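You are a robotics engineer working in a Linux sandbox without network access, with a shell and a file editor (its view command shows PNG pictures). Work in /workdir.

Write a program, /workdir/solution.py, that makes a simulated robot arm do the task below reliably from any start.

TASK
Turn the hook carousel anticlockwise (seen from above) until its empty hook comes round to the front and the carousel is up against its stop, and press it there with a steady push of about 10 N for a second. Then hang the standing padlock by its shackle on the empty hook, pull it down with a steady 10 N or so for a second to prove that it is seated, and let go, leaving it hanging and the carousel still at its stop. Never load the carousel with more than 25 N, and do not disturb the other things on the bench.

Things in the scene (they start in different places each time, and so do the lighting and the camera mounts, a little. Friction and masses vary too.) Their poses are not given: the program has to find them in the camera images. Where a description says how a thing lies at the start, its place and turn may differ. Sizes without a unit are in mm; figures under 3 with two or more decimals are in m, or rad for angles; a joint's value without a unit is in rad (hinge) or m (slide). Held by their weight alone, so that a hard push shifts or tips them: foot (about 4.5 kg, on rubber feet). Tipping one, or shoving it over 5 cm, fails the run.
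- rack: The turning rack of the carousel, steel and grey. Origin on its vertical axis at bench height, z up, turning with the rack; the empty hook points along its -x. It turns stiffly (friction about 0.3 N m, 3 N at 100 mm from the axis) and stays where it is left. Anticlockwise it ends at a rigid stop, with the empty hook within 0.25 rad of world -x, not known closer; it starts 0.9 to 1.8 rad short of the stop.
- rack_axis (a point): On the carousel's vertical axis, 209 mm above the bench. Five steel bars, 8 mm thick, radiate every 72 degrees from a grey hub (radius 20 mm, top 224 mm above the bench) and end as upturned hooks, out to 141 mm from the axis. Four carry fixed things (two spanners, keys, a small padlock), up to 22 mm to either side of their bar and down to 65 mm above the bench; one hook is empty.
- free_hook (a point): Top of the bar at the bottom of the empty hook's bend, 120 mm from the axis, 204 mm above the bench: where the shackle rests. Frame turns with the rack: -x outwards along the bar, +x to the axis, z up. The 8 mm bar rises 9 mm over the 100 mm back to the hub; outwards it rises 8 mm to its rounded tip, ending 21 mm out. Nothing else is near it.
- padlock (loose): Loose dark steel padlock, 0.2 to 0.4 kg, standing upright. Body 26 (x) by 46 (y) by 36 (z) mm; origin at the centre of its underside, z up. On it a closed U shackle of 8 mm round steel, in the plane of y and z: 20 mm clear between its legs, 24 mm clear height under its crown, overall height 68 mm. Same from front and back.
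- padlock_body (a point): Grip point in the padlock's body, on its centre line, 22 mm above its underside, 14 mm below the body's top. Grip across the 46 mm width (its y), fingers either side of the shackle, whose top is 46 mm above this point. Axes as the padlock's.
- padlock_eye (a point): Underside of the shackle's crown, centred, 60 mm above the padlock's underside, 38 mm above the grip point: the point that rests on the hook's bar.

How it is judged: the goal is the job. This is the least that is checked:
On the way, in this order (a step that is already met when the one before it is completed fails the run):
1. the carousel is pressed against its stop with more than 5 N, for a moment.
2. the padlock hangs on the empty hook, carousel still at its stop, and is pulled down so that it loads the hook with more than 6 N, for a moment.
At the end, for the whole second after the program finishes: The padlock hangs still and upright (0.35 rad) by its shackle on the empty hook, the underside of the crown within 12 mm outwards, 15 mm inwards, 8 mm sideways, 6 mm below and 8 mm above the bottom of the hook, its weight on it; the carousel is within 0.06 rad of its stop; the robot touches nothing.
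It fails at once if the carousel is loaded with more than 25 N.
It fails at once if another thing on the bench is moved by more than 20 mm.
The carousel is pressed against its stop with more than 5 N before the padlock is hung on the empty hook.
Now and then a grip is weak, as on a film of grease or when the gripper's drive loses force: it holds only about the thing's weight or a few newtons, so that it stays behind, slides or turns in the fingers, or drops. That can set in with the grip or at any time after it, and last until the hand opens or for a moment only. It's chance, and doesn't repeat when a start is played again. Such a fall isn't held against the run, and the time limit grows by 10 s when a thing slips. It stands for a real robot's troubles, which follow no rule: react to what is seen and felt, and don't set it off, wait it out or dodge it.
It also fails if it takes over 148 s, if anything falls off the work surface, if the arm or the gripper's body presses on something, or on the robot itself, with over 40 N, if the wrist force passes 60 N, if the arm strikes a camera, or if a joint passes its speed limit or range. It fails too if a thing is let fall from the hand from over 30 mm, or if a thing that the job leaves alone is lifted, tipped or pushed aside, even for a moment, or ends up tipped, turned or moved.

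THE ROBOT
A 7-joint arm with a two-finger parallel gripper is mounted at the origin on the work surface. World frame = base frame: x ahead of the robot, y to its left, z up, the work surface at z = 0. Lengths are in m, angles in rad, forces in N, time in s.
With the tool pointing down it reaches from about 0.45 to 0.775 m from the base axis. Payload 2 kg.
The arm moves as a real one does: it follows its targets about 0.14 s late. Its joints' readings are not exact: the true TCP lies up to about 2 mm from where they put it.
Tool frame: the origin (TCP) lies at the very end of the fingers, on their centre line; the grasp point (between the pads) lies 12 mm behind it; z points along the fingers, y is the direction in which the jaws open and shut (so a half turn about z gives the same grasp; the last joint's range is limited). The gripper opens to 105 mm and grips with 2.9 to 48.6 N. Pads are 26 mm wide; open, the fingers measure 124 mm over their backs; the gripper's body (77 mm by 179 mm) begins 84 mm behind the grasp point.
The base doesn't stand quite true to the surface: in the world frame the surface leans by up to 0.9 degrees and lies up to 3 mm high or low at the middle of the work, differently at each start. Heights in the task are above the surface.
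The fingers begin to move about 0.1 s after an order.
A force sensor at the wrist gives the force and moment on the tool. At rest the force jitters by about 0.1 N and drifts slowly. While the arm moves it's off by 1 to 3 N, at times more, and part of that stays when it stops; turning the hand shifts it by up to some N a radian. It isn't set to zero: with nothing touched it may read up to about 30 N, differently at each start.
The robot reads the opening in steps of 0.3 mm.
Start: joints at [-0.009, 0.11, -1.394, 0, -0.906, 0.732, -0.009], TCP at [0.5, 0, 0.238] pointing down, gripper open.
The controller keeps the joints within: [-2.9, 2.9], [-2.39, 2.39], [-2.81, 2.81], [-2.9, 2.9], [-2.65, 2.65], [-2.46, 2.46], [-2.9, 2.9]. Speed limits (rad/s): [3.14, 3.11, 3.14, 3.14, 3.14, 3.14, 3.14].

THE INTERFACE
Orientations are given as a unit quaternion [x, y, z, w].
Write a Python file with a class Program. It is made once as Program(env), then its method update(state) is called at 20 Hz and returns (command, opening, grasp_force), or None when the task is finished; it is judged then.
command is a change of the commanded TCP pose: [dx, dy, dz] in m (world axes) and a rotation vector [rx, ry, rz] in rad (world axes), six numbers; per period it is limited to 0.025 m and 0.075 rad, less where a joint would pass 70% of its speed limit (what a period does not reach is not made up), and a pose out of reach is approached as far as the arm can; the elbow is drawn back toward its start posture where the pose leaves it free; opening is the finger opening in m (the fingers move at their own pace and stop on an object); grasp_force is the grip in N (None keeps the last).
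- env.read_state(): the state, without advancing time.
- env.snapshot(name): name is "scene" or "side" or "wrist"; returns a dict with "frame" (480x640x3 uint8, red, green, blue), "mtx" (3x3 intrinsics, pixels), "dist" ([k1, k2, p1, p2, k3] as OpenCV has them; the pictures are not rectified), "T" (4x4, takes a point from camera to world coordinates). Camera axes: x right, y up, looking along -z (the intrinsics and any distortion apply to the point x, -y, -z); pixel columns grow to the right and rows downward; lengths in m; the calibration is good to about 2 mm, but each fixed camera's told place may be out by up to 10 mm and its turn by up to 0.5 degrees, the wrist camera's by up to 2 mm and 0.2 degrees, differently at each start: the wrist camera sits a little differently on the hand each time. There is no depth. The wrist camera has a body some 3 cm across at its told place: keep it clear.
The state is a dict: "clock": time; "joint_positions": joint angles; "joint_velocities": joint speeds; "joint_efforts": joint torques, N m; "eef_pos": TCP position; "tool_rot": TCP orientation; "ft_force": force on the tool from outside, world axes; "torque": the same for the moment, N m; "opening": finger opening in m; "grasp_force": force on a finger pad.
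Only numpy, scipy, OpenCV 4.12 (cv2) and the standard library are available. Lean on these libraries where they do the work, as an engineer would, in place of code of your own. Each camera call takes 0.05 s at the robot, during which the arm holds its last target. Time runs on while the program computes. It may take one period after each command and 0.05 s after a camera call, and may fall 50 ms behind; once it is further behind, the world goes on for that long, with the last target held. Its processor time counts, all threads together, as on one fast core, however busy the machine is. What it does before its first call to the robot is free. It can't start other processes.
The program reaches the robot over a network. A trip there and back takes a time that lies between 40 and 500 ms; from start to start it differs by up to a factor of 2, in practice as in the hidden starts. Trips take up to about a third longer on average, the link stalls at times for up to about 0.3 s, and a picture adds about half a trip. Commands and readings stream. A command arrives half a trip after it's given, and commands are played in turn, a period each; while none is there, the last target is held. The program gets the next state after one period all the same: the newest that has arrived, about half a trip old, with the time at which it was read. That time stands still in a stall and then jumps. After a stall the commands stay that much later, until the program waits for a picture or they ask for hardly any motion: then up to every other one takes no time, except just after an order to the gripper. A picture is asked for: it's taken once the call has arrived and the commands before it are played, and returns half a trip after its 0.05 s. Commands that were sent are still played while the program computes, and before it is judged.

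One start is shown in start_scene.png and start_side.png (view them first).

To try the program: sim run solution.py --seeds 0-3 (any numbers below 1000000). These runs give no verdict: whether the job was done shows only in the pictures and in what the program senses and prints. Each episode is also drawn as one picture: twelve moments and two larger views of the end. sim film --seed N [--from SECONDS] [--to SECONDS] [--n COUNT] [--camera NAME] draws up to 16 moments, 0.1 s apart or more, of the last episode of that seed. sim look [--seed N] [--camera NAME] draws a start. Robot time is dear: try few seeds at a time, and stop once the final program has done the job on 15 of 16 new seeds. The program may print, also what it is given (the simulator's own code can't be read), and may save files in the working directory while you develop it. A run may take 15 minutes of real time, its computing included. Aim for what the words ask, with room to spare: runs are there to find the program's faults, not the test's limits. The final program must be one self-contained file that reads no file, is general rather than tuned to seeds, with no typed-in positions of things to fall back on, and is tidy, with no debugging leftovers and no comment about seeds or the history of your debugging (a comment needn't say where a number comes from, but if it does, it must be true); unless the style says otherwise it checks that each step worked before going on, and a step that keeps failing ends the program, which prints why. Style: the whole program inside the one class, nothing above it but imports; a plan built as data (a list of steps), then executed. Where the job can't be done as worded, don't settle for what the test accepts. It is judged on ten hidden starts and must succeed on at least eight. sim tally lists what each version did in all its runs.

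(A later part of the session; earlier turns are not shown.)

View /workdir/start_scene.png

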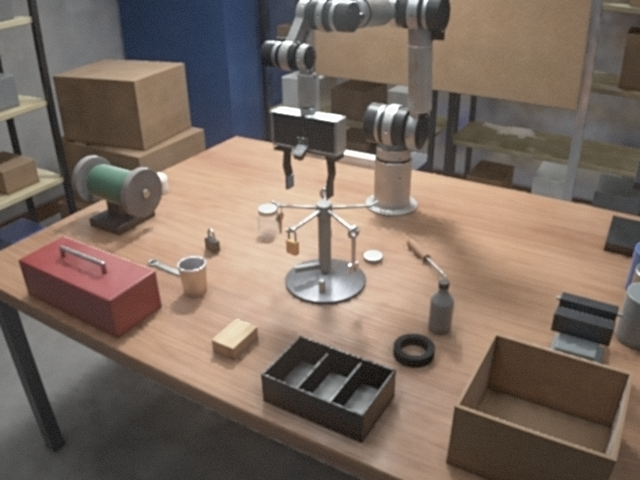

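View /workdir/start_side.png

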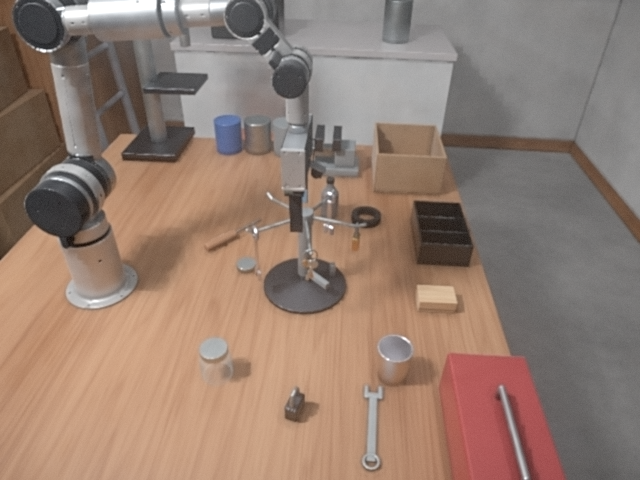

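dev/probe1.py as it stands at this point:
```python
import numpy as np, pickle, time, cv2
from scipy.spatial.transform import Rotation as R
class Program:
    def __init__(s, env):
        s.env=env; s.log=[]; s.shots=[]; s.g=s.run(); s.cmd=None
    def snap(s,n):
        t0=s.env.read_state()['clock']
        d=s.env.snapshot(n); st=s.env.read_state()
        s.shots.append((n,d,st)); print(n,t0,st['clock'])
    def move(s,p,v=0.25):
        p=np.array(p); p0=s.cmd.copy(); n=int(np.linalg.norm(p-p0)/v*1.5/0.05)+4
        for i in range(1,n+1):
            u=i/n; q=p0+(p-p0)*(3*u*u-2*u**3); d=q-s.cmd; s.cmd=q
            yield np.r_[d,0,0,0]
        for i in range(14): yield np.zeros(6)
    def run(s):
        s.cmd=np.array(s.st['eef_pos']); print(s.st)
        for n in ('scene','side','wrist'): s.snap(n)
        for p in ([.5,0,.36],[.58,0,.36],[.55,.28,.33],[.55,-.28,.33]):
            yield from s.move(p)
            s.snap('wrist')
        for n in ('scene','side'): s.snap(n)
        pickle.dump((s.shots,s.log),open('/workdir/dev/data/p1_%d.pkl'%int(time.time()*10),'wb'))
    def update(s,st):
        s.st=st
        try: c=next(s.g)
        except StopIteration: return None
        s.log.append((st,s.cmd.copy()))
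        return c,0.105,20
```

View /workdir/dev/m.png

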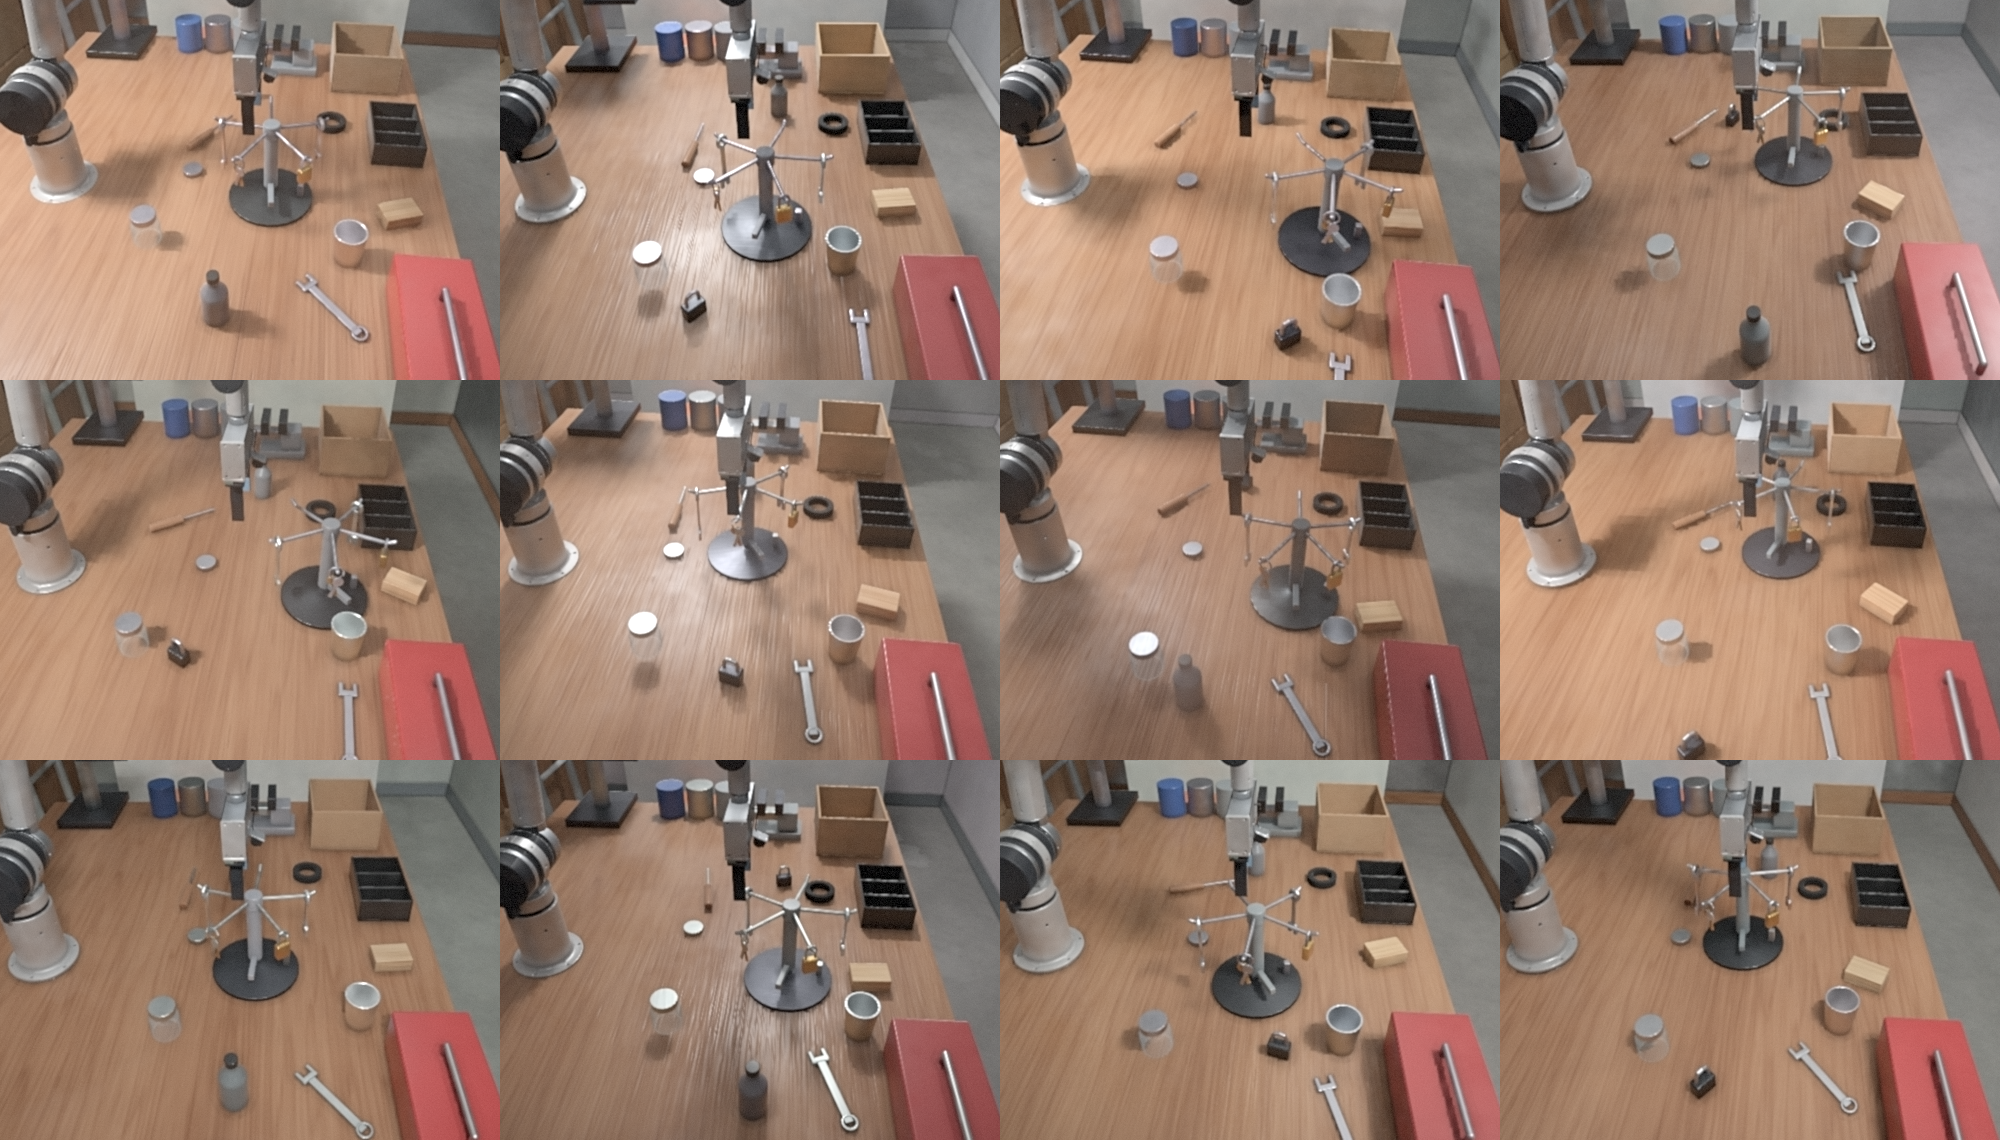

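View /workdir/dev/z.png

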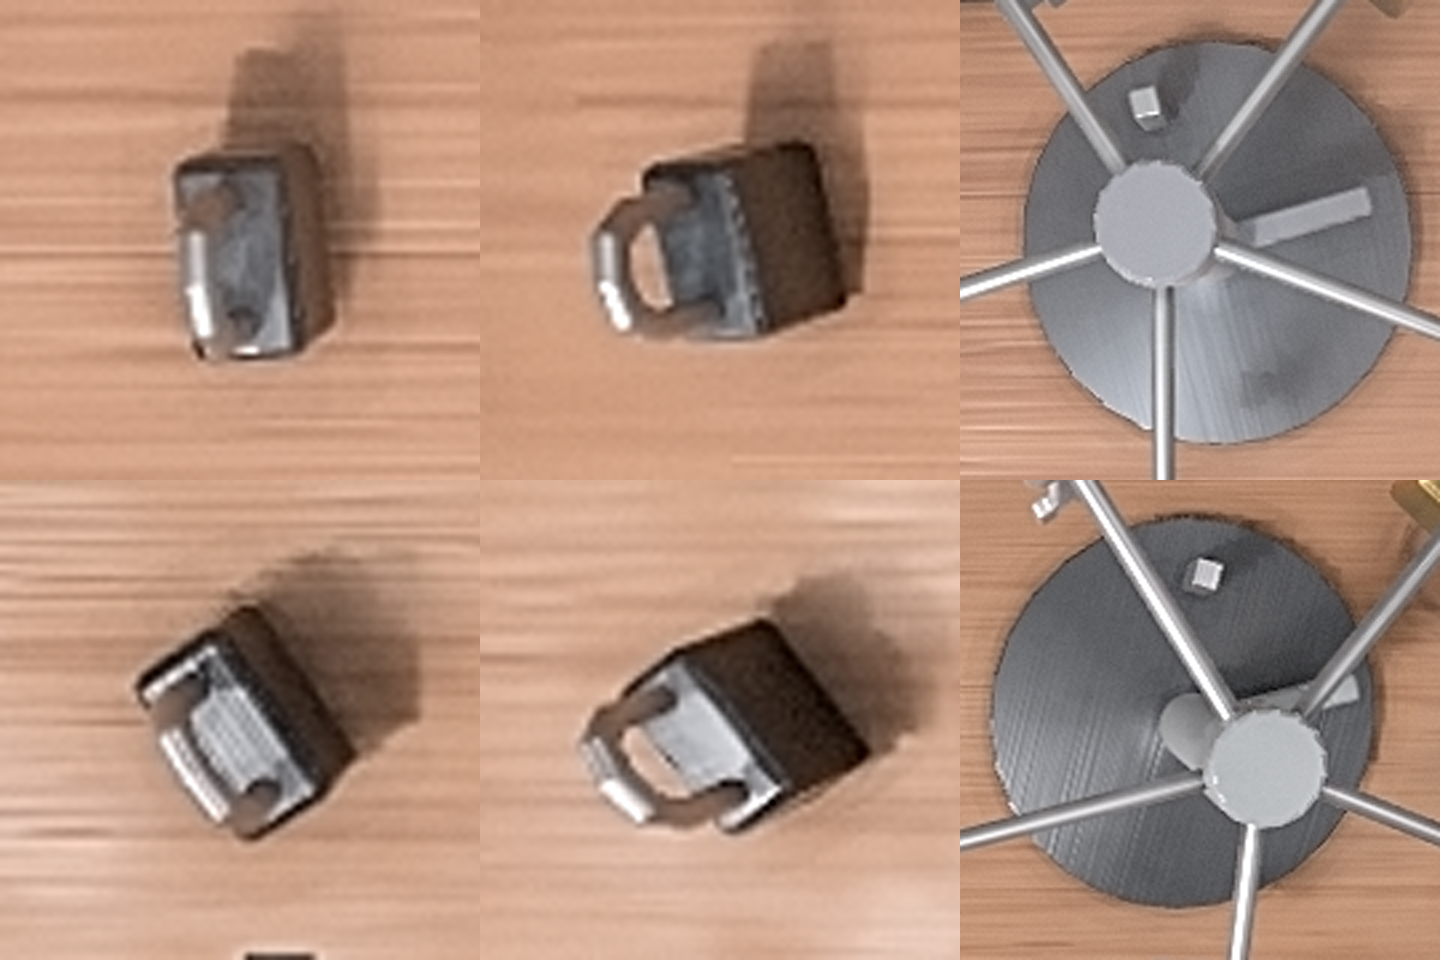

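```bash
cd /workdir; python3 - <<'E'
s=open('dev/probe1.py').read()
a=s.index("        s.cmd=np.array"); b=s.index("    def update")
s=s[:a]+'''        s.cmd=np.array(s.st['eef_pos'])
        yield from s.move([.5,0,.30],settle=0)
        for p in ([.53,-.16,.43],[.53,.16,.43]):
            yield from s.move(p)
            s.snap('wrist')
        f='/workdir/dev/data/p2_%d.pkl'%int(abs(s.log[0][0]['ft_force'][0])*1e5); print(f, s.st['joint_positions'])
        pickle.dump((s.shots,s.log),open(f,'wb'))
'''+s[b:]
s=s.replace("v=0.25):","v=0.3,settle=6):").replace("range(14)","range(settle)")
open('dev/probe2.py','w').write(s)
E
sim run dev/probe2.py --seeds 5-10 | grep -v drawn; cd dev; python3 -c "
import pickle,glob,numpy as np,cv2
ims=[]
for f in sorted(glob.glob('data/p2_*')):
    sh,_=pickle.load(open(f,'rb')); ims.append(np.hstack([d['frame'][:290,:,::-1] for n,d,s in sh]))
cv2.imwrite('m.png',np.vstack(ims))"
```

View /workdir/dev/m.png

```text
seed 5: ran (7.07 s)
  peaks (forces smoothed over 0.04 s; joint_speed as a share of its limit): {'wrist_N': 0.82, 'joint_speed': 0.21}
  printed:
    wrist 1.7583 2.55
    wrist 4.6667 5.5333
    /workdir/dev/data/p2_111844.pkl [ 2.14763896e-01  2.80980271e-01 -7.82344636e-01  9.51133327e-05
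     -8.89489045e-01  1.18913504e+00  2.13348903e-01]
seed 6: ran (7.03 s, 0.13 s of it while the program computed)
  peaks (forces smoothed over 0.04 s; joint_speed as a share of its limit): {'wrist_N': 0.79, 'joint_speed': 0.21}
  printed:
    wrist 1.775 2.6417
    wrist 4.75 5.5083
    /workdir/dev/data/p2_254705.pkl [ 2.44202290e-01  2.92515349e-01 -7.69603955e-01  5.74072088e-05
     -8.83479048e-01  1.19667642e+00  2.42458636e-01]
seed 7: ran (6.82 s)
  peaks (forces smoothed over 0.04 s; joint_speed as a share of its limit): {'wrist_N': 0.92, 'joint_speed': 0.21}
  printed:
    wrist 1.7917 2.5083
    wrist 4.6083 5.3083
    /workdir/dev/data/p2_136187.pkl [ 2.47969098e-01  2.94627774e-01 -7.67200344e-01  7.83483303e-05
     -8.82032443e-01  1.19819993e+00  2.46598085e-01]
seed 8: ran (6.42 s, 0.07 s of it while the program computed)
  peaks (forces smoothed over 0.04 s; joint_speed as a share of its limit): {'wrist_N': 0.87, 'joint_speed': 0.21}
  printed:
    wrist 1.8667 2.2
    wrist 4.5083 4.9833
    /workdir/dev/data/p2_9841.pkl [ 2.76368126e-01  3.10629275e-01 -7.49588616e-01  6.46065724e-05
     -8.73646475e-01  1.20778222e+00  2.74892636e-01]
seed 9: ran (6.4 s)
  peaks (forces smoothed over 0.04 s; joint_speed as a share of its limit): {'wrist_N': 0.95, 'joint_speed': 0.21}
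  printed:
    wrist 1.85 2.3583
    wrist 4.4667 4.9667
    /workdir/dev/data/p2_253618.pkl [ 2.75445743e-01  3.09963853e-01 -7.50377536e-01  8.73595312e-05
     -8.73859644e-01  1.20729432e+00  2.73867719e-01]
seed 10: ran (7.07 s)
  peaks (forces smoothed over 0.04 s; joint_speed as a share of its limit): {'wrist_N': 0.74, 'joint_speed': 0.21}
  printed:
    wrist 1.75 2.5833
    wrist 4.675 5.5167
    /workdir/dev/data/p2_163340.pkl [ 2.19813378e-01  2.83182849e-01 -7.80050266e-01  8.84696270e-05
     -8.88273722e-01  1.19044891e+00  2.18540841e-01]
6 run
```

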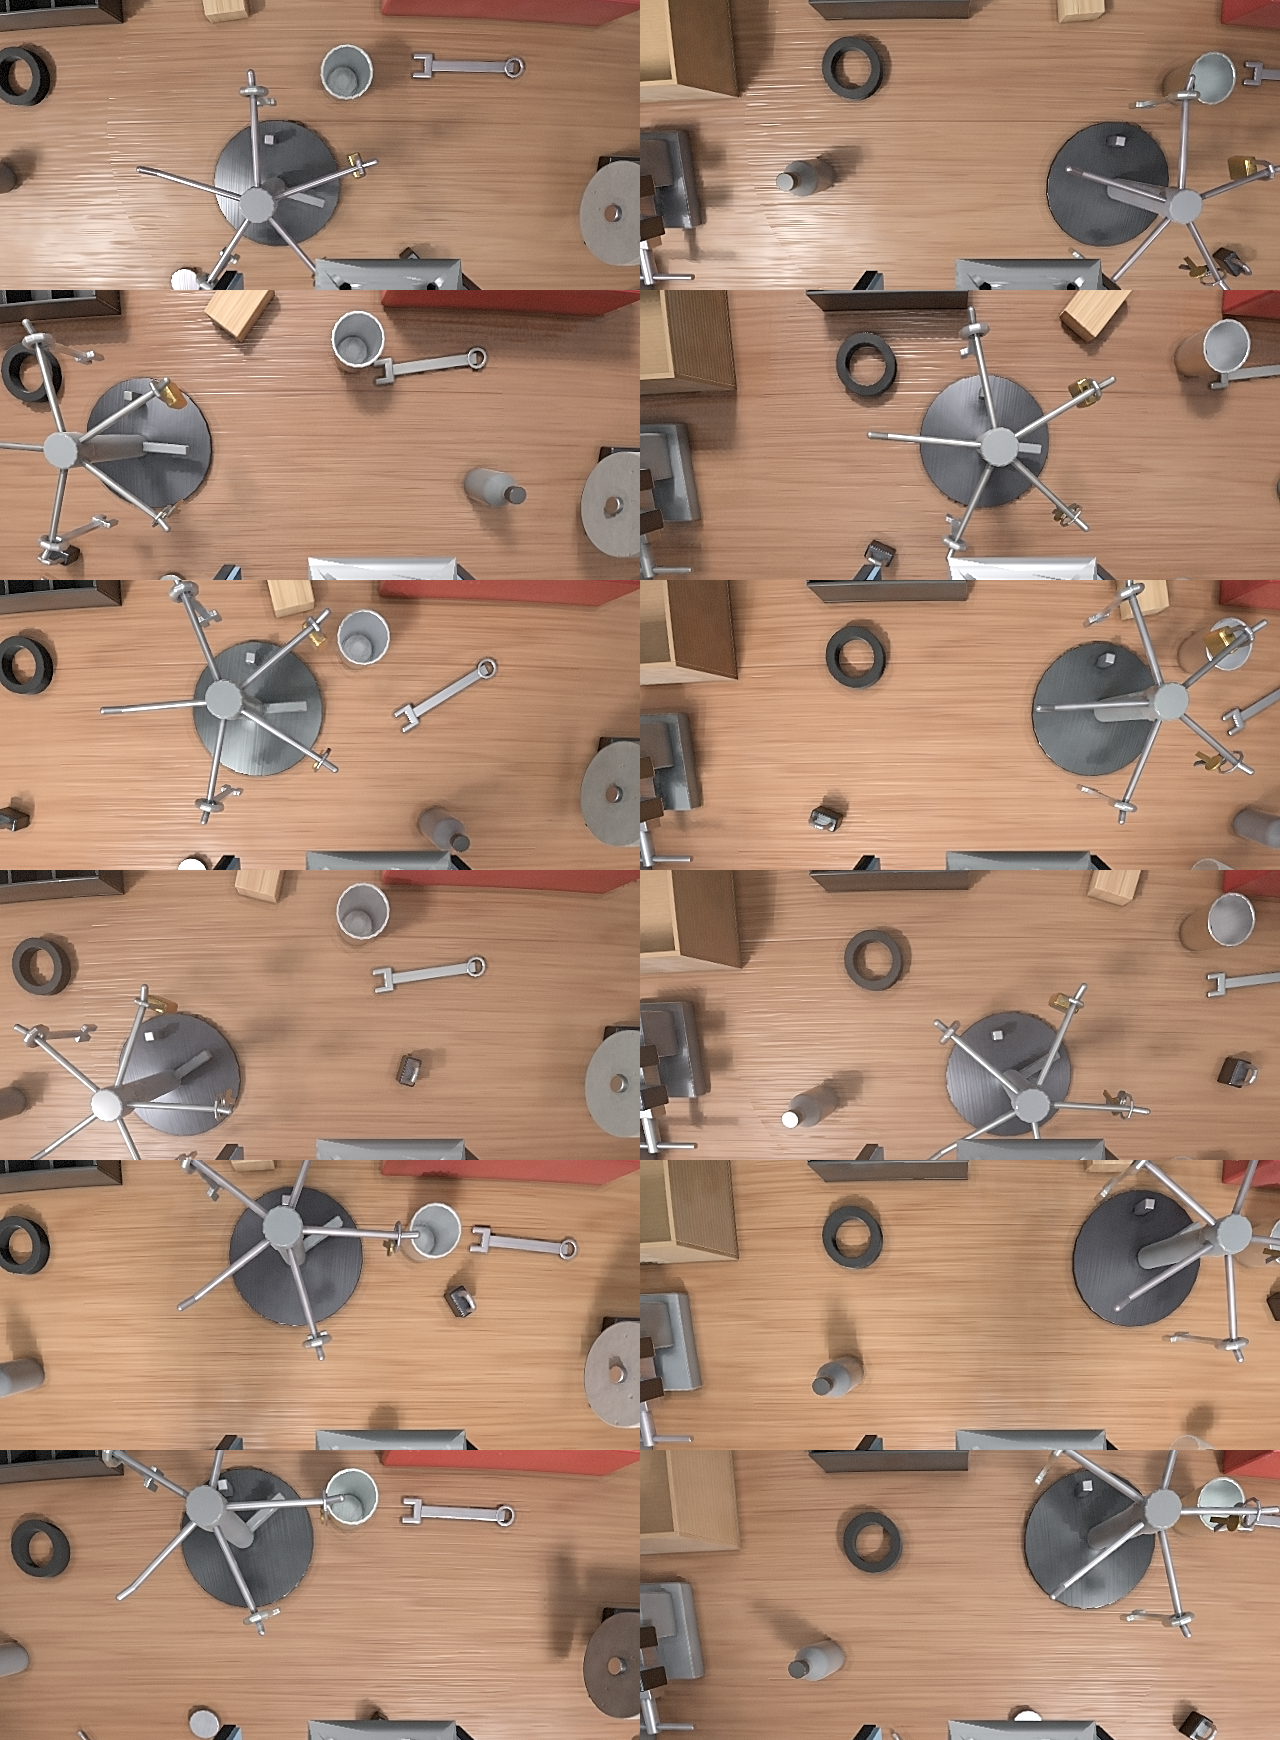

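```bash
cd /workdir/dev; cat > vis.py <<'E'
import cv2
import numpy as np
from scipy.optimize import least_squares
from scipy.spatial.transform import Rotation


class Vis:
    BAR_RADIUS = 0.004
    BAR_PROFILE = ((0.020, 0.209), (0.120, 0.200), (0.137, 0.208))
    HUB_RADIUS, HUB_TOP = 0.020, 0.224
    PITCH = 2 * np.pi / 5
    BODY = np.array([0.026, 0.046, 0.036])
    SHACKLE = ((-0.014, 0.036), (-0.014, 0.056), (-0.006, 0.064), (0.006, 0.064), (0.014, 0.056), (0.014, 0.036))

    @staticmethod
    def heading(angle):
        return np.array([np.cos(angle), np.sin(angle), 0.0])

    def make_view(self, shot, hand=True):
        mtx, pose = np.asarray(shot["mtx"]), np.asarray(shot["T"])
        rgb = cv2.undistort(shot["frame"], mtx, np.asarray(shot["dist"])).astype(np.float32)
        rgb = cv2.GaussianBlur(rgb, (0, 0), 0.7)
        grey = rgb.mean(axis=2)
        warmth = (rgb[..., 0] - rgb[..., 2]) / (grey + 30)
        tone = np.dstack([np.log(grey + 30), 1.5 * warmth])
        slope = np.dstack([cv2.Sobel(tone, -1, 1, 0, scale=1 / 8), cv2.Sobel(tone, -1, 0, 1, scale=1 / 8)])
        clear = np.zeros(grey.shape, np.float32)
        clear[3:250, 3:-3] = 1
        return {"P": mtx @ np.diag([1.0, -1.0, -1.0]) @ np.linalg.inv(pose)[:3], "eye": pose[:3, 3],
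                "grey": grey, "warmth": warmth, "slope": slope, "clear": clear, "rgb": rgb}

    @staticmethod
    def project(view, points):
        h = points @ view["P"][:, :3].T + view["P"][:, 3]
        return h[..., :2] / h[..., 2:]

    @staticmethod
    def back_project(view, pixel, z):
        ray = np.linalg.solve(view["P"][:, :3], [pixel[0], pixel[1], 1.0])
        return view["eye"] + ray * (z - view["eye"][2]) / ray[2]

    @staticmethod
    def sample(image, pixels):
        return cv2.remap(image, pixels.astype(np.float32), None, cv2.INTER_LINEAR)

    @staticmethod
    def rod_outline(path, eye, radius, step):
        """Points and tangents on both visible flanks of a round rod along a polyline."""
        points, tangents = [], []
        for a, b in zip(path[:-1], path[1:]):
            length = np.linalg.norm(b - a)
            n = max(2, int(length / step))
            axis = a + np.outer((np.arange(n) + 0.5) / n, b - a)
            side = np.cross(b - a, a - eye)
            side *= radius / np.linalg.norm(side)
            points += [axis + side, axis - side]
            tangents.append(np.tile((b - a) / length, (2 * n, 1)))
        return np.vstack(points), np.vstack(tangents)

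    def rack_outline(self, eye):
        """Outline of the rack in its own frame (x along the empty hook), seen from eye."""
        parts = []
        for k in range(5):
            out = self.heading(k * self.PITCH)
            path = np.array([r * out + [0, 0, z] for r, z in self.BAR_PROFILE])
            parts.append(self.rod_outline(path, eye, self.BAR_RADIUS, 0.005))
            across = np.cross(out, [0, 0, 1])
            end = np.cross(across, path[-1] - eye)
            end *= np.sign(end @ out) * self.BAR_RADIUS / np.linalg.norm(end)
            parts.append((np.tile(path[-1] + end, (3, 1)), np.tile(across, (3, 1))))
        rim = np.array([self.heading(a) for a in np.linspace(0, 2 * np.pi, 36, endpoint=False)])
        parts.append((self.HUB_RADIUS * rim + [0, 0, self.HUB_TOP], np.cross(rim, [0, 0, 1])))
        return tuple(np.vstack(x) for x in zip(*parts))

    def padlock_outline(self, eye):
        """Outline of the padlock in its own frame, seen from eye."""
        half = self.BODY / 2
        centre = np.array([0, 0, half[2]])
        seen = eye - centre
        points, tangents = [], []
        for i in range(3):
            j, k = (i + 1) % 3, (i + 2) % 3
            for sj, sk in ((1, 1), (1, -1), (-1, 1), (-1, -1)):
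                if (sj * seen[j] > half[j]) != (sk * seen[k] > half[k]):
                    edge = np.zeros((int(self.BODY[i] / 0.003), 3))
                    edge[:, i] = np.linspace(-1, 1, len(edge)) * (half[i] - 0.003)
                    edge[:, j], edge[:, k] = sj * (half[j] - 0.0004), sk * (half[k] - 0.0004)
                    points.append(edge + centre)
                    tangents.append(np.tile(np.eye(3)[i], (len(edge), 1)))
        path = np.array([[0, y, z] for y, z in self.SHACKLE])
        rod, along = self.rod_outline(path, eye, self.BAR_RADIUS, 0.003)
        ends = (np.array([-half, half]) - seen)[:, None] / (rod - eye + 1e-12)
        free = ends.min(axis=0).max(axis=1) > ends.max(axis=0).min(axis=1)
        return np.vstack(points + [rod[free]]), np.vstack(tangents + [along[free]])

    def contour(self, view, outline, rot, pos):
        points, tangents = outline(rot.T @ (view["eye"] - pos))
        world = points @ rot.T + pos
        pixels = self.project(view, world)
        along = self.project(view, world + 1e-4 * tangents @ rot.T) - pixels
        normals = along[:, ::-1] * [1, -1] / np.linalg.norm(along, axis=1, keepdims=True)
        return points, pixels, normals

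    def edge_strength(self, view, pixels, normals):
        slope = self.sample(view["slope"], pixels)
        across = slope[..., :2] * normals[..., :1] + slope[..., 2:] * normals[..., 1:]
        along = slope[..., :2] * normals[..., 1:] - slope[..., 2:] * normals[..., :1]
        return np.maximum(np.linalg.norm(across, axis=-1) - np.linalg.norm(along, axis=-1), 0)

    def match(self, views, outline, rot, pos, shifts=np.zeros((1, 3))):
        """For each shift, how well the outline lies on picture edges (0 to 1)."""
        total, count, size = 0.0, 0.0, 0
        for view in views:
            _, pixels, normals = self.contour(view, outline, rot, pos)
            pixels = pixels + (self.project(view, pos + shifts) - self.project(view, pos))[:, None]
            clear = self.sample(view["clear"], pixels)
            total += (clear * np.tanh(self.edge_strength(view, pixels, normals) / 0.12)).sum(axis=1)
            count += clear.sum(axis=1)
            size += pixels.shape[1]
        return total / np.maximum(count, 0.8 * size / len(views))

    def fit(self, views, outline, rot, pos, give, reaches=(4, 3, 2, 1.5)):
        """Pull a pose onto the picture edges; give is the leeway in x, y, z and about x, y, z."""
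        give, change = np.asarray(give, float), np.zeros(6)

        def posed(c):
            return Rotation.from_rotvec(c[3:] * give[3:]).as_matrix() @ rot, pos + c[:3] * give[:3]

        for reach in reaches:
            offsets = np.arange(-reach, reach + 0.01, 0.25)
            pairs = []
            for view in views:
                points, pixels, normals = self.contour(view, outline, *posed(change))
                line = pixels[:, None] + offsets[:, None] * normals[:, None]
                strength = self.edge_strength(view, line, normals[:, None]) * np.exp(-0.4 * (offsets / reach) ** 2)
                best = strength.argmax(axis=1)
                weight = np.tanh(strength.max(axis=1) / 0.12) * (self.sample(view["clear"], line).min(axis=1) > 0.99)
                pairs.append((view, points, line[np.arange(len(best)), best], normals, weight))

            def misfit(c):
                r, p = posed(c)
                return np.concatenate([w * ((self.project(v, m @ r.T + p) - e) * n).sum(axis=1)
                                       for v, m, e, n, w in pairs] + [c])

            change = least_squares(misfit, change, loss="soft_l1", f_scale=0.5, max_nfev=5).x
        rot, pos = posed(change)
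        return rot, pos, float(self.match(views, outline, rot, pos)[0])

    @staticmethod
    def about_z(angle):
        return Rotation.from_rotvec([0, 0, angle]).as_matrix()

    def spot_rack(self, views):
        """Search the plane of the bars for a five-armed star."""
        cell, corner, size = 0.002, np.array([0.25, -0.45]), (400, 450)
        plane = np.array([[cell, 0, corner[0]], [0, cell, corner[1]], [0, 0, 0.205], [0, 0, 1]])
        flags = cv2.INTER_LINEAR | cv2.WARP_INVERSE_MAP
        steel = []
        for view in views:
            grey = cv2.warpPerspective(-view["warmth"], view["P"] @ plane, size, flags=flags)
            grey -= cv2.GaussianBlur(grey, (0, 0), 4)
            steel.append(np.tanh(grey / 0.08) * cv2.warpPerspective(view["clear"], view["P"] @ plane, size, flags=flags))
        steel = np.sum(steel, axis=0)
        guesses = []
        for angle in np.arange(24) * self.PITCH / 24:
            star = np.zeros((141, 141), np.float32)
            for k in range(5):
                tip = 70 + self.heading(angle + k * self.PITCH)[:2] * self.BAR_PROFILE[-1][0] / cell
                cv2.line(star, (70, 70), tuple(np.rint(tip).astype(int).tolist()), 1.0, 2)
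            _, value, _, at = cv2.minMaxLoc(cv2.filter2D(steel, -1, star / star.sum(), borderType=cv2.BORDER_CONSTANT))
            guesses.append((value, angle, np.append(corner + cell * np.array(at), 0.0)))
        guesses.sort(key=lambda g: -g[0])
        print([round(g[0],2) for g in guesses])
        return max((self.fit(views, self.rack_outline, self.about_z(a), p, [.01, .01, .004, .005, .005, .1])
                    for _, a, p in guesses[:2]), key=lambda f: f[2])

    def hook_clutter(self, views, pos, angle):
        """Edges across the bend of a hook: strong where a ring hangs on it."""
        out = self.heading(angle)
        side = np.cross(out, [0, 0, 1])
        spots = np.array([[pos + r * out + s * side + [0, 0, 0.205] for r in np.arange(0.108, 0.132, 0.001)]
                          for s in (-0.009, -0.007, 0.007, 0.009)])
        values = []
        for view in views:
            pixels = self.project(view, spots)
            if self.sample(view["clear"], pixels).min() > 0.99:
                values.append(np.linalg.norm(self.sample(view["slope"], pixels), axis=-1).max(axis=1).min())
        return np.mean(values) if values else np.nan

    def dark_spots(self, view):
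        """Places on the bench of dark blobs about as large as the padlock."""
        grey = view["grey"]
        bench = cv2.resize(cv2.medianBlur(grey[::4, ::4].astype(np.uint8), 31), grey.shape[::-1])
        dark = ((grey < 0.62 * bench) & (view["clear"] > 0)).astype(np.uint8)
        dark = cv2.morphologyEx(dark, cv2.MORPH_CLOSE, np.ones((5, 5), np.uint8))
        dark = cv2.morphologyEx(dark, cv2.MORPH_OPEN, np.ones((3, 3), np.uint8))
        _, _, stats, centres = cv2.connectedComponentsWithStats(dark)
        spots = []
        for stat, centre in zip(stats[1:], centres[1:]):
            spot = self.back_project(view, centre, 0.02)
            scale = (view["P"][2] @ np.append(spot, 1)) / self.focal
            if 2e-4 < stat[4] * scale ** 2 < 50e-4 and max(stat[2:4]) * scale < 0.11:
                spots.append(spot)
        return spots

    focal=362
    def spot_padlock(self, views, spots):
        grid = np.arange(-0.015, 0.0151, 0.003)
        shifts = np.array([[x, y, 0] for x in grid for y in grid])
        found = []
        for spot in spots:
            tries = []
            for yaw in np.arange(12) * np.pi / 12:
                rot, pos = self.about_z(yaw), spot * [1, 1, 0]
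                scores = self.match(views, self.padlock_outline, rot, pos, shifts)
                tries.append((scores.max(), rot, pos + shifts[scores.argmax()]))
            found.append(max(tries, key=lambda t: t[0]))
        found.sort(key=lambda t: -t[0])
        return sorted((self.fit(views, self.padlock_outline, r, p, [.01, .01, .005, .005, .005, .2], (3, 2, 1.5)) for _, r, p in found[:4]),key=lambda f:-f[2])
E
cat > t1.py <<'E'
import pickle,glob,time
from vis import *
np.set_printoptions(precision=4,suppress=True,linewidth=160)
V=Vis(); ims=[]
def draw(v,fits):
    im=cv2.resize(v['rgb'][:290,:,::-1].astype(np.uint8),None,fx=1.5,fy=1.5)
    for o,r,p in fits:
        for q in V.contour(v,o,r,p)[1]: cv2.circle(im,tuple(np.rint((q+.5)*1.5-.5).astype(int).tolist()),0,(0,255,0))
    return im
for f in sorted(glob.glob('data/p[12]_*')):
    sh,_=pickle.load(open(f,'rb'))
    if 'p1' in f: sh=sh[4:6]
    t=time.time();vs=[V.make_view(d) for n,d,s in sh];t1=time.time()
    r,p,s=V.spot_rack(vs);t2=time.time(); a=np.arctan2(r[1,0],r[0,0])
    print(f,p,a,s,[(round((a+k*V.PITCH)%6.283,2),round(float(V.hook_clutter(vs,p,a+k*V.PITCH)),3)) for k in range(5)])
    sp=[x for v in vs for x in V.dark_spots(v)]
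    L=V.spot_padlock(vs,sp); print(len(sp),[(x[1],round(x[2],2)) for x in L],t1-t,t2-t1,time.time()-t2)
    ims.append(np.hstack([draw(v,[(V.rack_outline,r,p),(V.padlock_outline,*L[0][:2])]) for v in vs]))
cv2.imwrite('m.png',np.vstack(ims[:4]));cv2.imwrite('m2.png',np.vstack(ims[4:]))
E
python3 t1.py | sed 's/np.float64//g'
```

View /workdir/dev/m.png

```text
[0.61, 0.44, 0.38, 0.27, 0.27, 0.24, 0.24, 0.23, 0.22, 0.22, 0.21, 0.21, 0.18, 0.18, 0.16, 0.16, 0.15, 0.15, 0.15, 0.12, 0.12, 0.12, 0.11, 0.09]
data/p1_17992185781.pkl [ 0.6722  0.0649 -0.0017] 0.5872845222702062 0.4665638949893887 [((0.59), nan), ((1.84), 0.017), ((3.1), nan), ((4.36), 0.129), ((5.61), nan)]
11 [(array([ 0.5437,  0.4245, -0.0026]), 0.56), (array([ 0.5438,  0.4244, -0.0025]), 0.56), (array([ 0.8119,  0.1526, -0.0017]), 0.35), (array([ 0.7133,  0.5355, -0.0001]), 0.34)] 0.20163798332214355 1.2009105682373047 1.0300993919372559
[0.42, 0.28, 0.21, 0.2, 0.2, 0.19, 0.18, 0.18, 0.17, 0.17, 0.17, 0.17, 0.16, 0.16, 0.15, 0.15, 0.15, 0.14, 0.14, 0.13, 0.12, 0.12, 0.12, 0.11]
data/p1_17992185785.pkl [ 0.6188 -0.0541 -0.0024] 0.5787449024357563 0.6087402533668499 [((0.58), 0.119), ((1.84), 0.026), ((3.09), nan), ((4.35), 0.165), ((5.61), 0.109)]
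21 [(array([0.506 , 0.4224, 0.0063]), 0.71), (array([0.504 , 0.4242, 0.0038]), 0.69), (array([0.8312, 0.3645, 0.001 ]), 0.38), (array([0.831 , 0.3036, 0.0016]), 0.37)] 0.2178354263305664 1.2885804176330566 2.088918447494507
[0.57, 0.52, 0.29, 0.26, 0.26, 0.25, 0.23, 0.22, 0.21, 0.19, 0.19, 0.18, 0.18, 0.17, 0.17, 0.16, 0.15, 0.15, 0.15, 0.15, 0.14, 0.14, 0.14, 0.12]
data/p2_111844.pkl [ 0.5447 -0.0787 -0.0033] 0.026020846699820306 0.5655645791830554 [((0.03), 0.177), ((1.28), 0.032), ((2.54), nan), ((3.8), nan), ((5.05), 0.267)]
22 [(array([0.8117, 0.1804, 0.0008]), 0.5), (array([0.8106, 0.1784, 0.0044]), 0.5), (array([ 0.6354, -0.0856, -0.0065]), 0.36), (array([ 0.5671,  0.397 , -0.002 ]), 0.34)] 0.09535932540893555 1.185340166091919 2.0758326053619385
[0.8, 0.52, 0.36, 0.35, 0.31, 0.27, 0.27, 0.26, 0.25, 0.25, 0.25, 0.23, 0.22, 0.21, 0.2, 0.2, 0.2, 0.2, 0.18, 0.18, 0.17, 0.17, 0.15, 0.15]
data/p2_136187.pkl [0.5972 0.1316 0.0015] 0.21741111117605788 0.6046444561903909 [((0.22), 0.179), ((1.47), 0.034), ((2.73), nan), ((3.99), 0.173), ((5.24), 0.118)]
24 [(array([0.8085, 0.1843, 0.0032]), 0.48), (array([0.704 , 0.3096, 0.0035]), 0.43), (array([ 0.813 , -0.2642,  0.0021]), 0.41), (array([ 0.5724,  0.0505, -0.0019]), 0.38)] 0.0980679988861084 1.3860039710998535 2.915555715560913
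[1.07, 0.53, 0.36, 0.34, 0.31, 0.28, 0.28, 0.27, 0.26, 0.26, 0.25, 0.24, 0.23, 0.22, 0.22, 0.22, 0.22, 0.22, 0.2, 0.2, 0.19, 0.18, 0.18, 0.14]
data/p2_163340.pkl [ 0.6349 -0.0468 -0.0018] 0.37193152042245997 0.5530020185017492 [((0.37), nan), ((1.63), 0.02), ((2.89), 0.177), ((4.14), 0.155), ((5.4), 0.086)]
16 [(array([0.4591, 0.3941, 0.0091]), 0.71), (array([0.8072, 0.1822, 0.0035]), 0.52), (array([0.807 , 0.1819, 0.004 ]), 0.52), (array([ 0.7175,  0.3049, -0.0009]), 0.37)] 0.08927702903747559 1.3977305889129639 1.3999860286712646
[0.56, 0.55, 0.37, 0.36, 0.26, 0.24, 0.21, 0.21, 0.21, 0.21, 0.2, 0.2, 0.19, 0.19, 0.18, 0.18, 0.17, 0.17, 0.17, 0.17, 0.16, 0.15, 0.15, 0.13]
data/p2_253618.pkl [ 0.512   0.0929 -0.0008] 0.8601779846689405 0.5390888574083657 [((0.86), 0.141), ((2.12), nan), ((3.37), nan), ((4.63), 0.186), ((5.89), 0.112)]
21 [(array([ 0.5227, -0.292 ,  0.0046]), 0.59), (array([ 0.5228, -0.2918,  0.0056]), 0.58), (array([ 0.8099,  0.1803, -0.0011]), 0.4), (array([0.6002, 0.0951, 0.0005]), 0.28)] 0.05110597610473633 1.0596957206726074 1.641050100326538
[0.54, 0.5, 0.31, 0.28, 0.26, 0.25, 0.25, 0.24, 0.23, 0.22, 0.2, 0.2, 0.2, 0.19, 0.18, 0.18, 0.18, 0.17, 0.16, 0.14, 0.14, 0.13, 0.13, 0.13]
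data/p2_254705.pkl [ 0.6841 -0.1106  0.0014] 0.9162332265300676 0.6092571036409276 [((0.92), nan), ((2.17), 0.015), ((3.43), 0.182), ((4.69), 0.211), ((5.94), nan)]
14 [(array([ 0.6163, -0.3778, -0.0213]), 0.72), (array([0.809 , 0.1829, 0.001 ]), 0.54), (array([0.8088, 0.1826, 0.0014]), 0.54), (array([0.7191, 0.3091, 0.0012]), 0.37)] 0.07242822647094727 1.371598482131958 1.651332139968872
[0.74, 0.6, 0.35, 0.32, 0.25, 0.25, 0.23, 0.21, 0.21, 0.21, 0.2, 0.2, 0.2, 0.19, 0.19, 0.18, 0.18, 0.18, 0.18, 0.18, 0.17, 0.15, 0.15, 0.14]
data/p2_9841.pkl [ 0.6962 -0.0332 -0.0003] 1.0135097108863282 0.6197899728638041 [((1.01), nan), ((2.27), 0.025), ((3.53), 0.156), ((4.78), 0.177), ((6.04), nan)]
16 [(array([ 0.8095,  0.1818, -0.0014]), 0.6), (array([ 0.8096,  0.1818, -0.0016]), 0.6), (array([ 0.7311, -0.2571, -0.0017]), 0.34), (array([0.6896, 0.297 , 0.0041]), 0.33)] 0.1478567123413086 1.4129228591918945 1.9757378101348877
```

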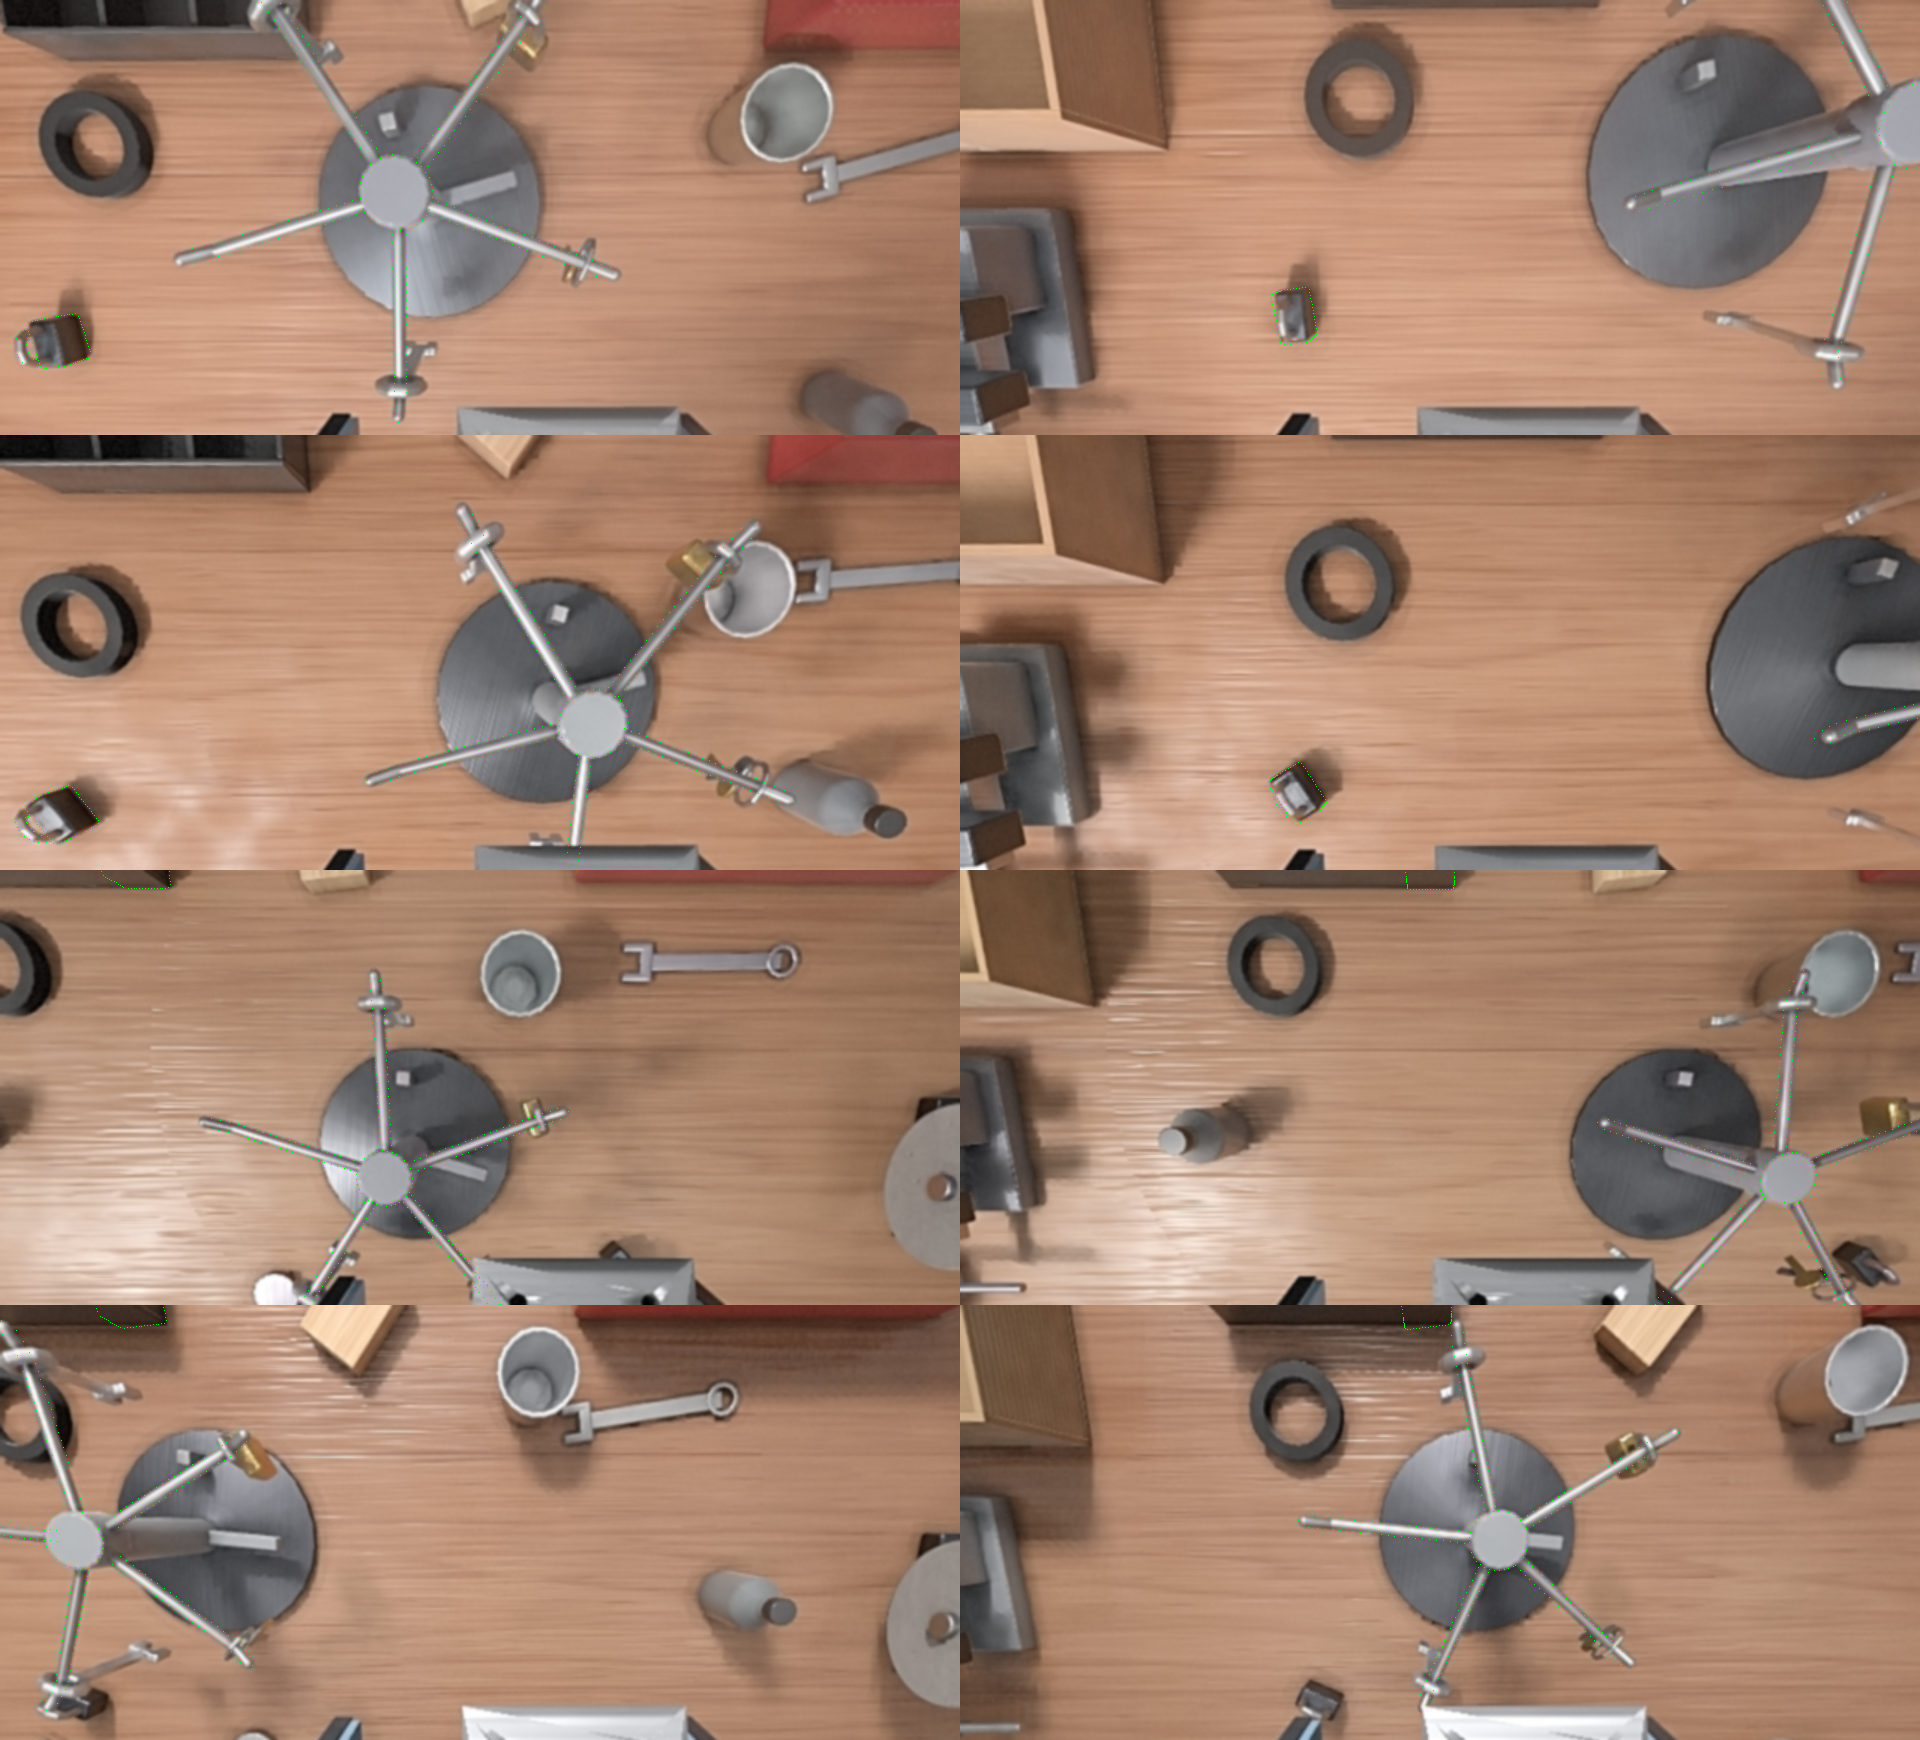

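```bash
cd /workdir/dev; cat vis.py > probe3.py; cat >> probe3.py <<'E'

import pickle
class Program(Vis):
    DOWN=Rotation.from_quat([0,1,0,0])
    def __init__(s, env):
        cv2.setNumThreads(1)
        s.env=env; s.log=[]; s.shots=[]; s.g=s.run(); s.op=0.105; s.gf=40; s.tag=''
        st=env.read_state(); s.cmd=np.r_[st['eef_pos'],0,0,0]
    def snap(s,n='wrist'):
        d=s.env.snapshot(n); s.shots.append((n,d,s.env.read_state())); return s.make_view(d)
    def step(s,p):
        r=lambda q:Rotation.from_euler('ZYX',q[3:])
        c=np.r_[p[:3]-s.cmd[:3],(r(p)*r(s.cmd).inv()).as_rotvec()]; s.cmd=np.array(p,float); return c
    def wait(s,t):
        for i in range(int(t*20)): yield np.zeros(6)
    def go(s,*pts,v=.3,w=1.0):
        pts=np.array([s.cmd]+[np.r_[p,np.zeros(6-len(p))] for p in pts]); d=np.diff(pts,axis=0)
        t=np.r_[0,np.cumsum(np.maximum(np.linalg.norm(d[:,:3],axis=1)/v,np.linalg.norm(d[:,3:],axis=1)/w)+1e-6)]
        k=np.hanning(11)[1:-1];k/=k.sum()
        tt=np.arange(-8,t[-1]*20+9)/20
        for p in np.array([np.convolve(np.interp(tt,t,c),k,'valid') for c in pts.T]).T: yield s.step(p)
    def run(s):
        yield from s.go([.5,0,.28]); s.op=0
        vs=[]
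        for p in ([.48,-.15,.43],[.48,.15,.43]):
            yield from s.go(p); yield from s.wait(.3); vs.append(s.snap())
        r,c,sc=s.spot_rack(vs); a=np.arctan2(r[1,0],r[0,0])
        cl=[(s.hook_clutter(vs,c,a+k*s.PITCH),a+k*s.PITCH) for k in range(5)]; print(c,cl)
        a=min(x for x in cl if x[0]==x[0] and 1<x[1]<2.6)[1]
        L=s.spot_padlock(vs,[x for v in vs for x in s.dark_spots(v)])[0]; print(L)
        at=lambda a,z,off=0: np.r_[c+.1*s.heading(a)+off*s.heading(a+np.pi/2)+[0,0,z],a-np.pi,0,0]
        s.op=.03
        yield from s.go(at(a,.26)); yield from s.go(at(a,.19),v=.06); yield from s.wait(.8); s.snap()
        s.tag='turn'
        yield from s.go(*[at(b,.19,.011*min(1,i/3)) for i,b in enumerate(np.linspace(a,np.pi-.29,40))],v=.03,w=.35)
        yield from s.wait(1)
        s.tag='back'
        b=np.pi-.29
        yield from s.go(at(b,.19,.007),v=.01); yield from s.wait(1.5); f0=s.st['ft_force'].copy(); s.snap()
        s.tag='creep'; b-=.04
        while b<np.pi+.3:
            b+=.003/.1/20; yield s.step(at(b,.19,.011))
            if -(s.st['ft_force']-f0)@s.heading(b+np.pi/2)>6.5: break
        print('stop',b-np.pi,f0)
        s.tag='hold'; yield from s.wait(3); s.snap()
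        for i in range(3):
            s.tag='less%d'%i; b-=.01; yield s.step(at(b,.19,.011)); yield from s.wait(1.5)
        s.tag='off'
        yield from s.go(at(b,.19,0.003),v=.02); yield from s.wait(1.5)
        yield from s.go(at(b,.28,0.003),v=.1); s.op=0; s.tag='look'
        for dy in (-.07,.07):
            yield from s.go([c[0]-.11,c[1]+dy,.33]); yield from s.wait(.3); s.snap()
        p=L[1]; vs=[]
        for dy in (-.08,.08):
            yield from s.go([p[0]-.08,p[1]+dy,.27]); yield from s.wait(.3); vs.append(s.snap())
        r,p,sc=s.fit(vs,s.padlock_outline,L[0],p,[.01,.01,.01,.005,.005,.2],(6,4,3,2,1.5)); print(r,p,sc)
        y=(np.arctan2(r[1,0],r[0,0])+np.pi/2)%np.pi-np.pi/2
        s.op=.075; s.tag='grasp'
        yield from s.go(np.r_[p+[0,0,.27],y],np.r_[p+[0,0,.10],y]); yield from s.go(np.r_[p+[0,0,.01],y],v=.08); yield from s.wait(.5); s.snap()
        s.op=0; s.tag='close'; yield from s.wait(2); s.snap()
        s.tag='lift'; yield from s.go(np.r_[p+[0,0,.03],y],v=.05); yield from s.wait(1.5); s.snap()
        s.tag='carry'
        yield from s.go(np.r_[p+[0,0,.25],y],np.r_[c+.18*s.heading(b)+[0,0,.25],b-np.pi],np.r_[c+.18*s.heading(b)+[0,0,.168],b-np.pi]); yield from s.wait(1.5)
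        for n in ('wrist','side','scene'): s.snap(n)
        f='/workdir/dev/data/p3_%d.pkl'%int(abs(s.log[0][0]['ft_force'][0])*1e5); print(f, s.st['joint_positions'])
        pickle.dump((s.shots,s.log),open(f,'wb'))
    def update(s,st):
        s.st=st
        try: c=next(s.g)
        except StopIteration: return None
        s.log.append((st,s.cmd.copy(),s.tag))
        return c,s.op,s.gf
E
cd ..; sim run dev/probe3.py --seeds 9
```

```text
seed 9: stopped at 4.88 s: the program stopped with an error, or used up its computing time (4.88 s)
  peaks (forces smoothed over 0.04 s; joint_speed as a share of its limit): {'wrist_N': 1.16, 'joint_speed': 0.21}
  printed:
    Traceback (most recent call last):
      File "/workdir/dev/probe3.py", line 288, in update
        try: c=next(s.g)
               ~~~~^^^^^
      File "/workdir/dev/probe3.py", line 248, in run
        a=min(x for x in cl if x[0]==x[0] and 1<x[1]<2.6)[1]
          ~~~^^^^^^^^^^^^^^^^^^^^^^^^^^^^^^^^^^^^^^^^^^^^
    ValueError: min() iterable argument is empty
    [0.78, 0.68, 0.36, 0.29, 0.28, 0.28, 0.25, 0.23, 0.23, 0.2, 0.2, 0.2, 0.17, 0.16, 0.16, 0.16, 0.15, 0.15, 0.14, 0.14, 0.13, 0.12, 0.12, 0.11]
    [5.13012437e-01 9.34577560e-02 1.00577127e-04] [(np.float32(0.13608378), np.float64(0.8568931045249444)), (nan, np.float64(2.113530165960862)), (nan, np.float64(3.370167227396779)), (np.float32(0.14955899), np.float64(4.626804288832696)), (np.float32(0.12079653), np.float64(5.883441350268614))]
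seed 9 drawn, picture: /workdir/pics/film_9_9.png
1 run
```

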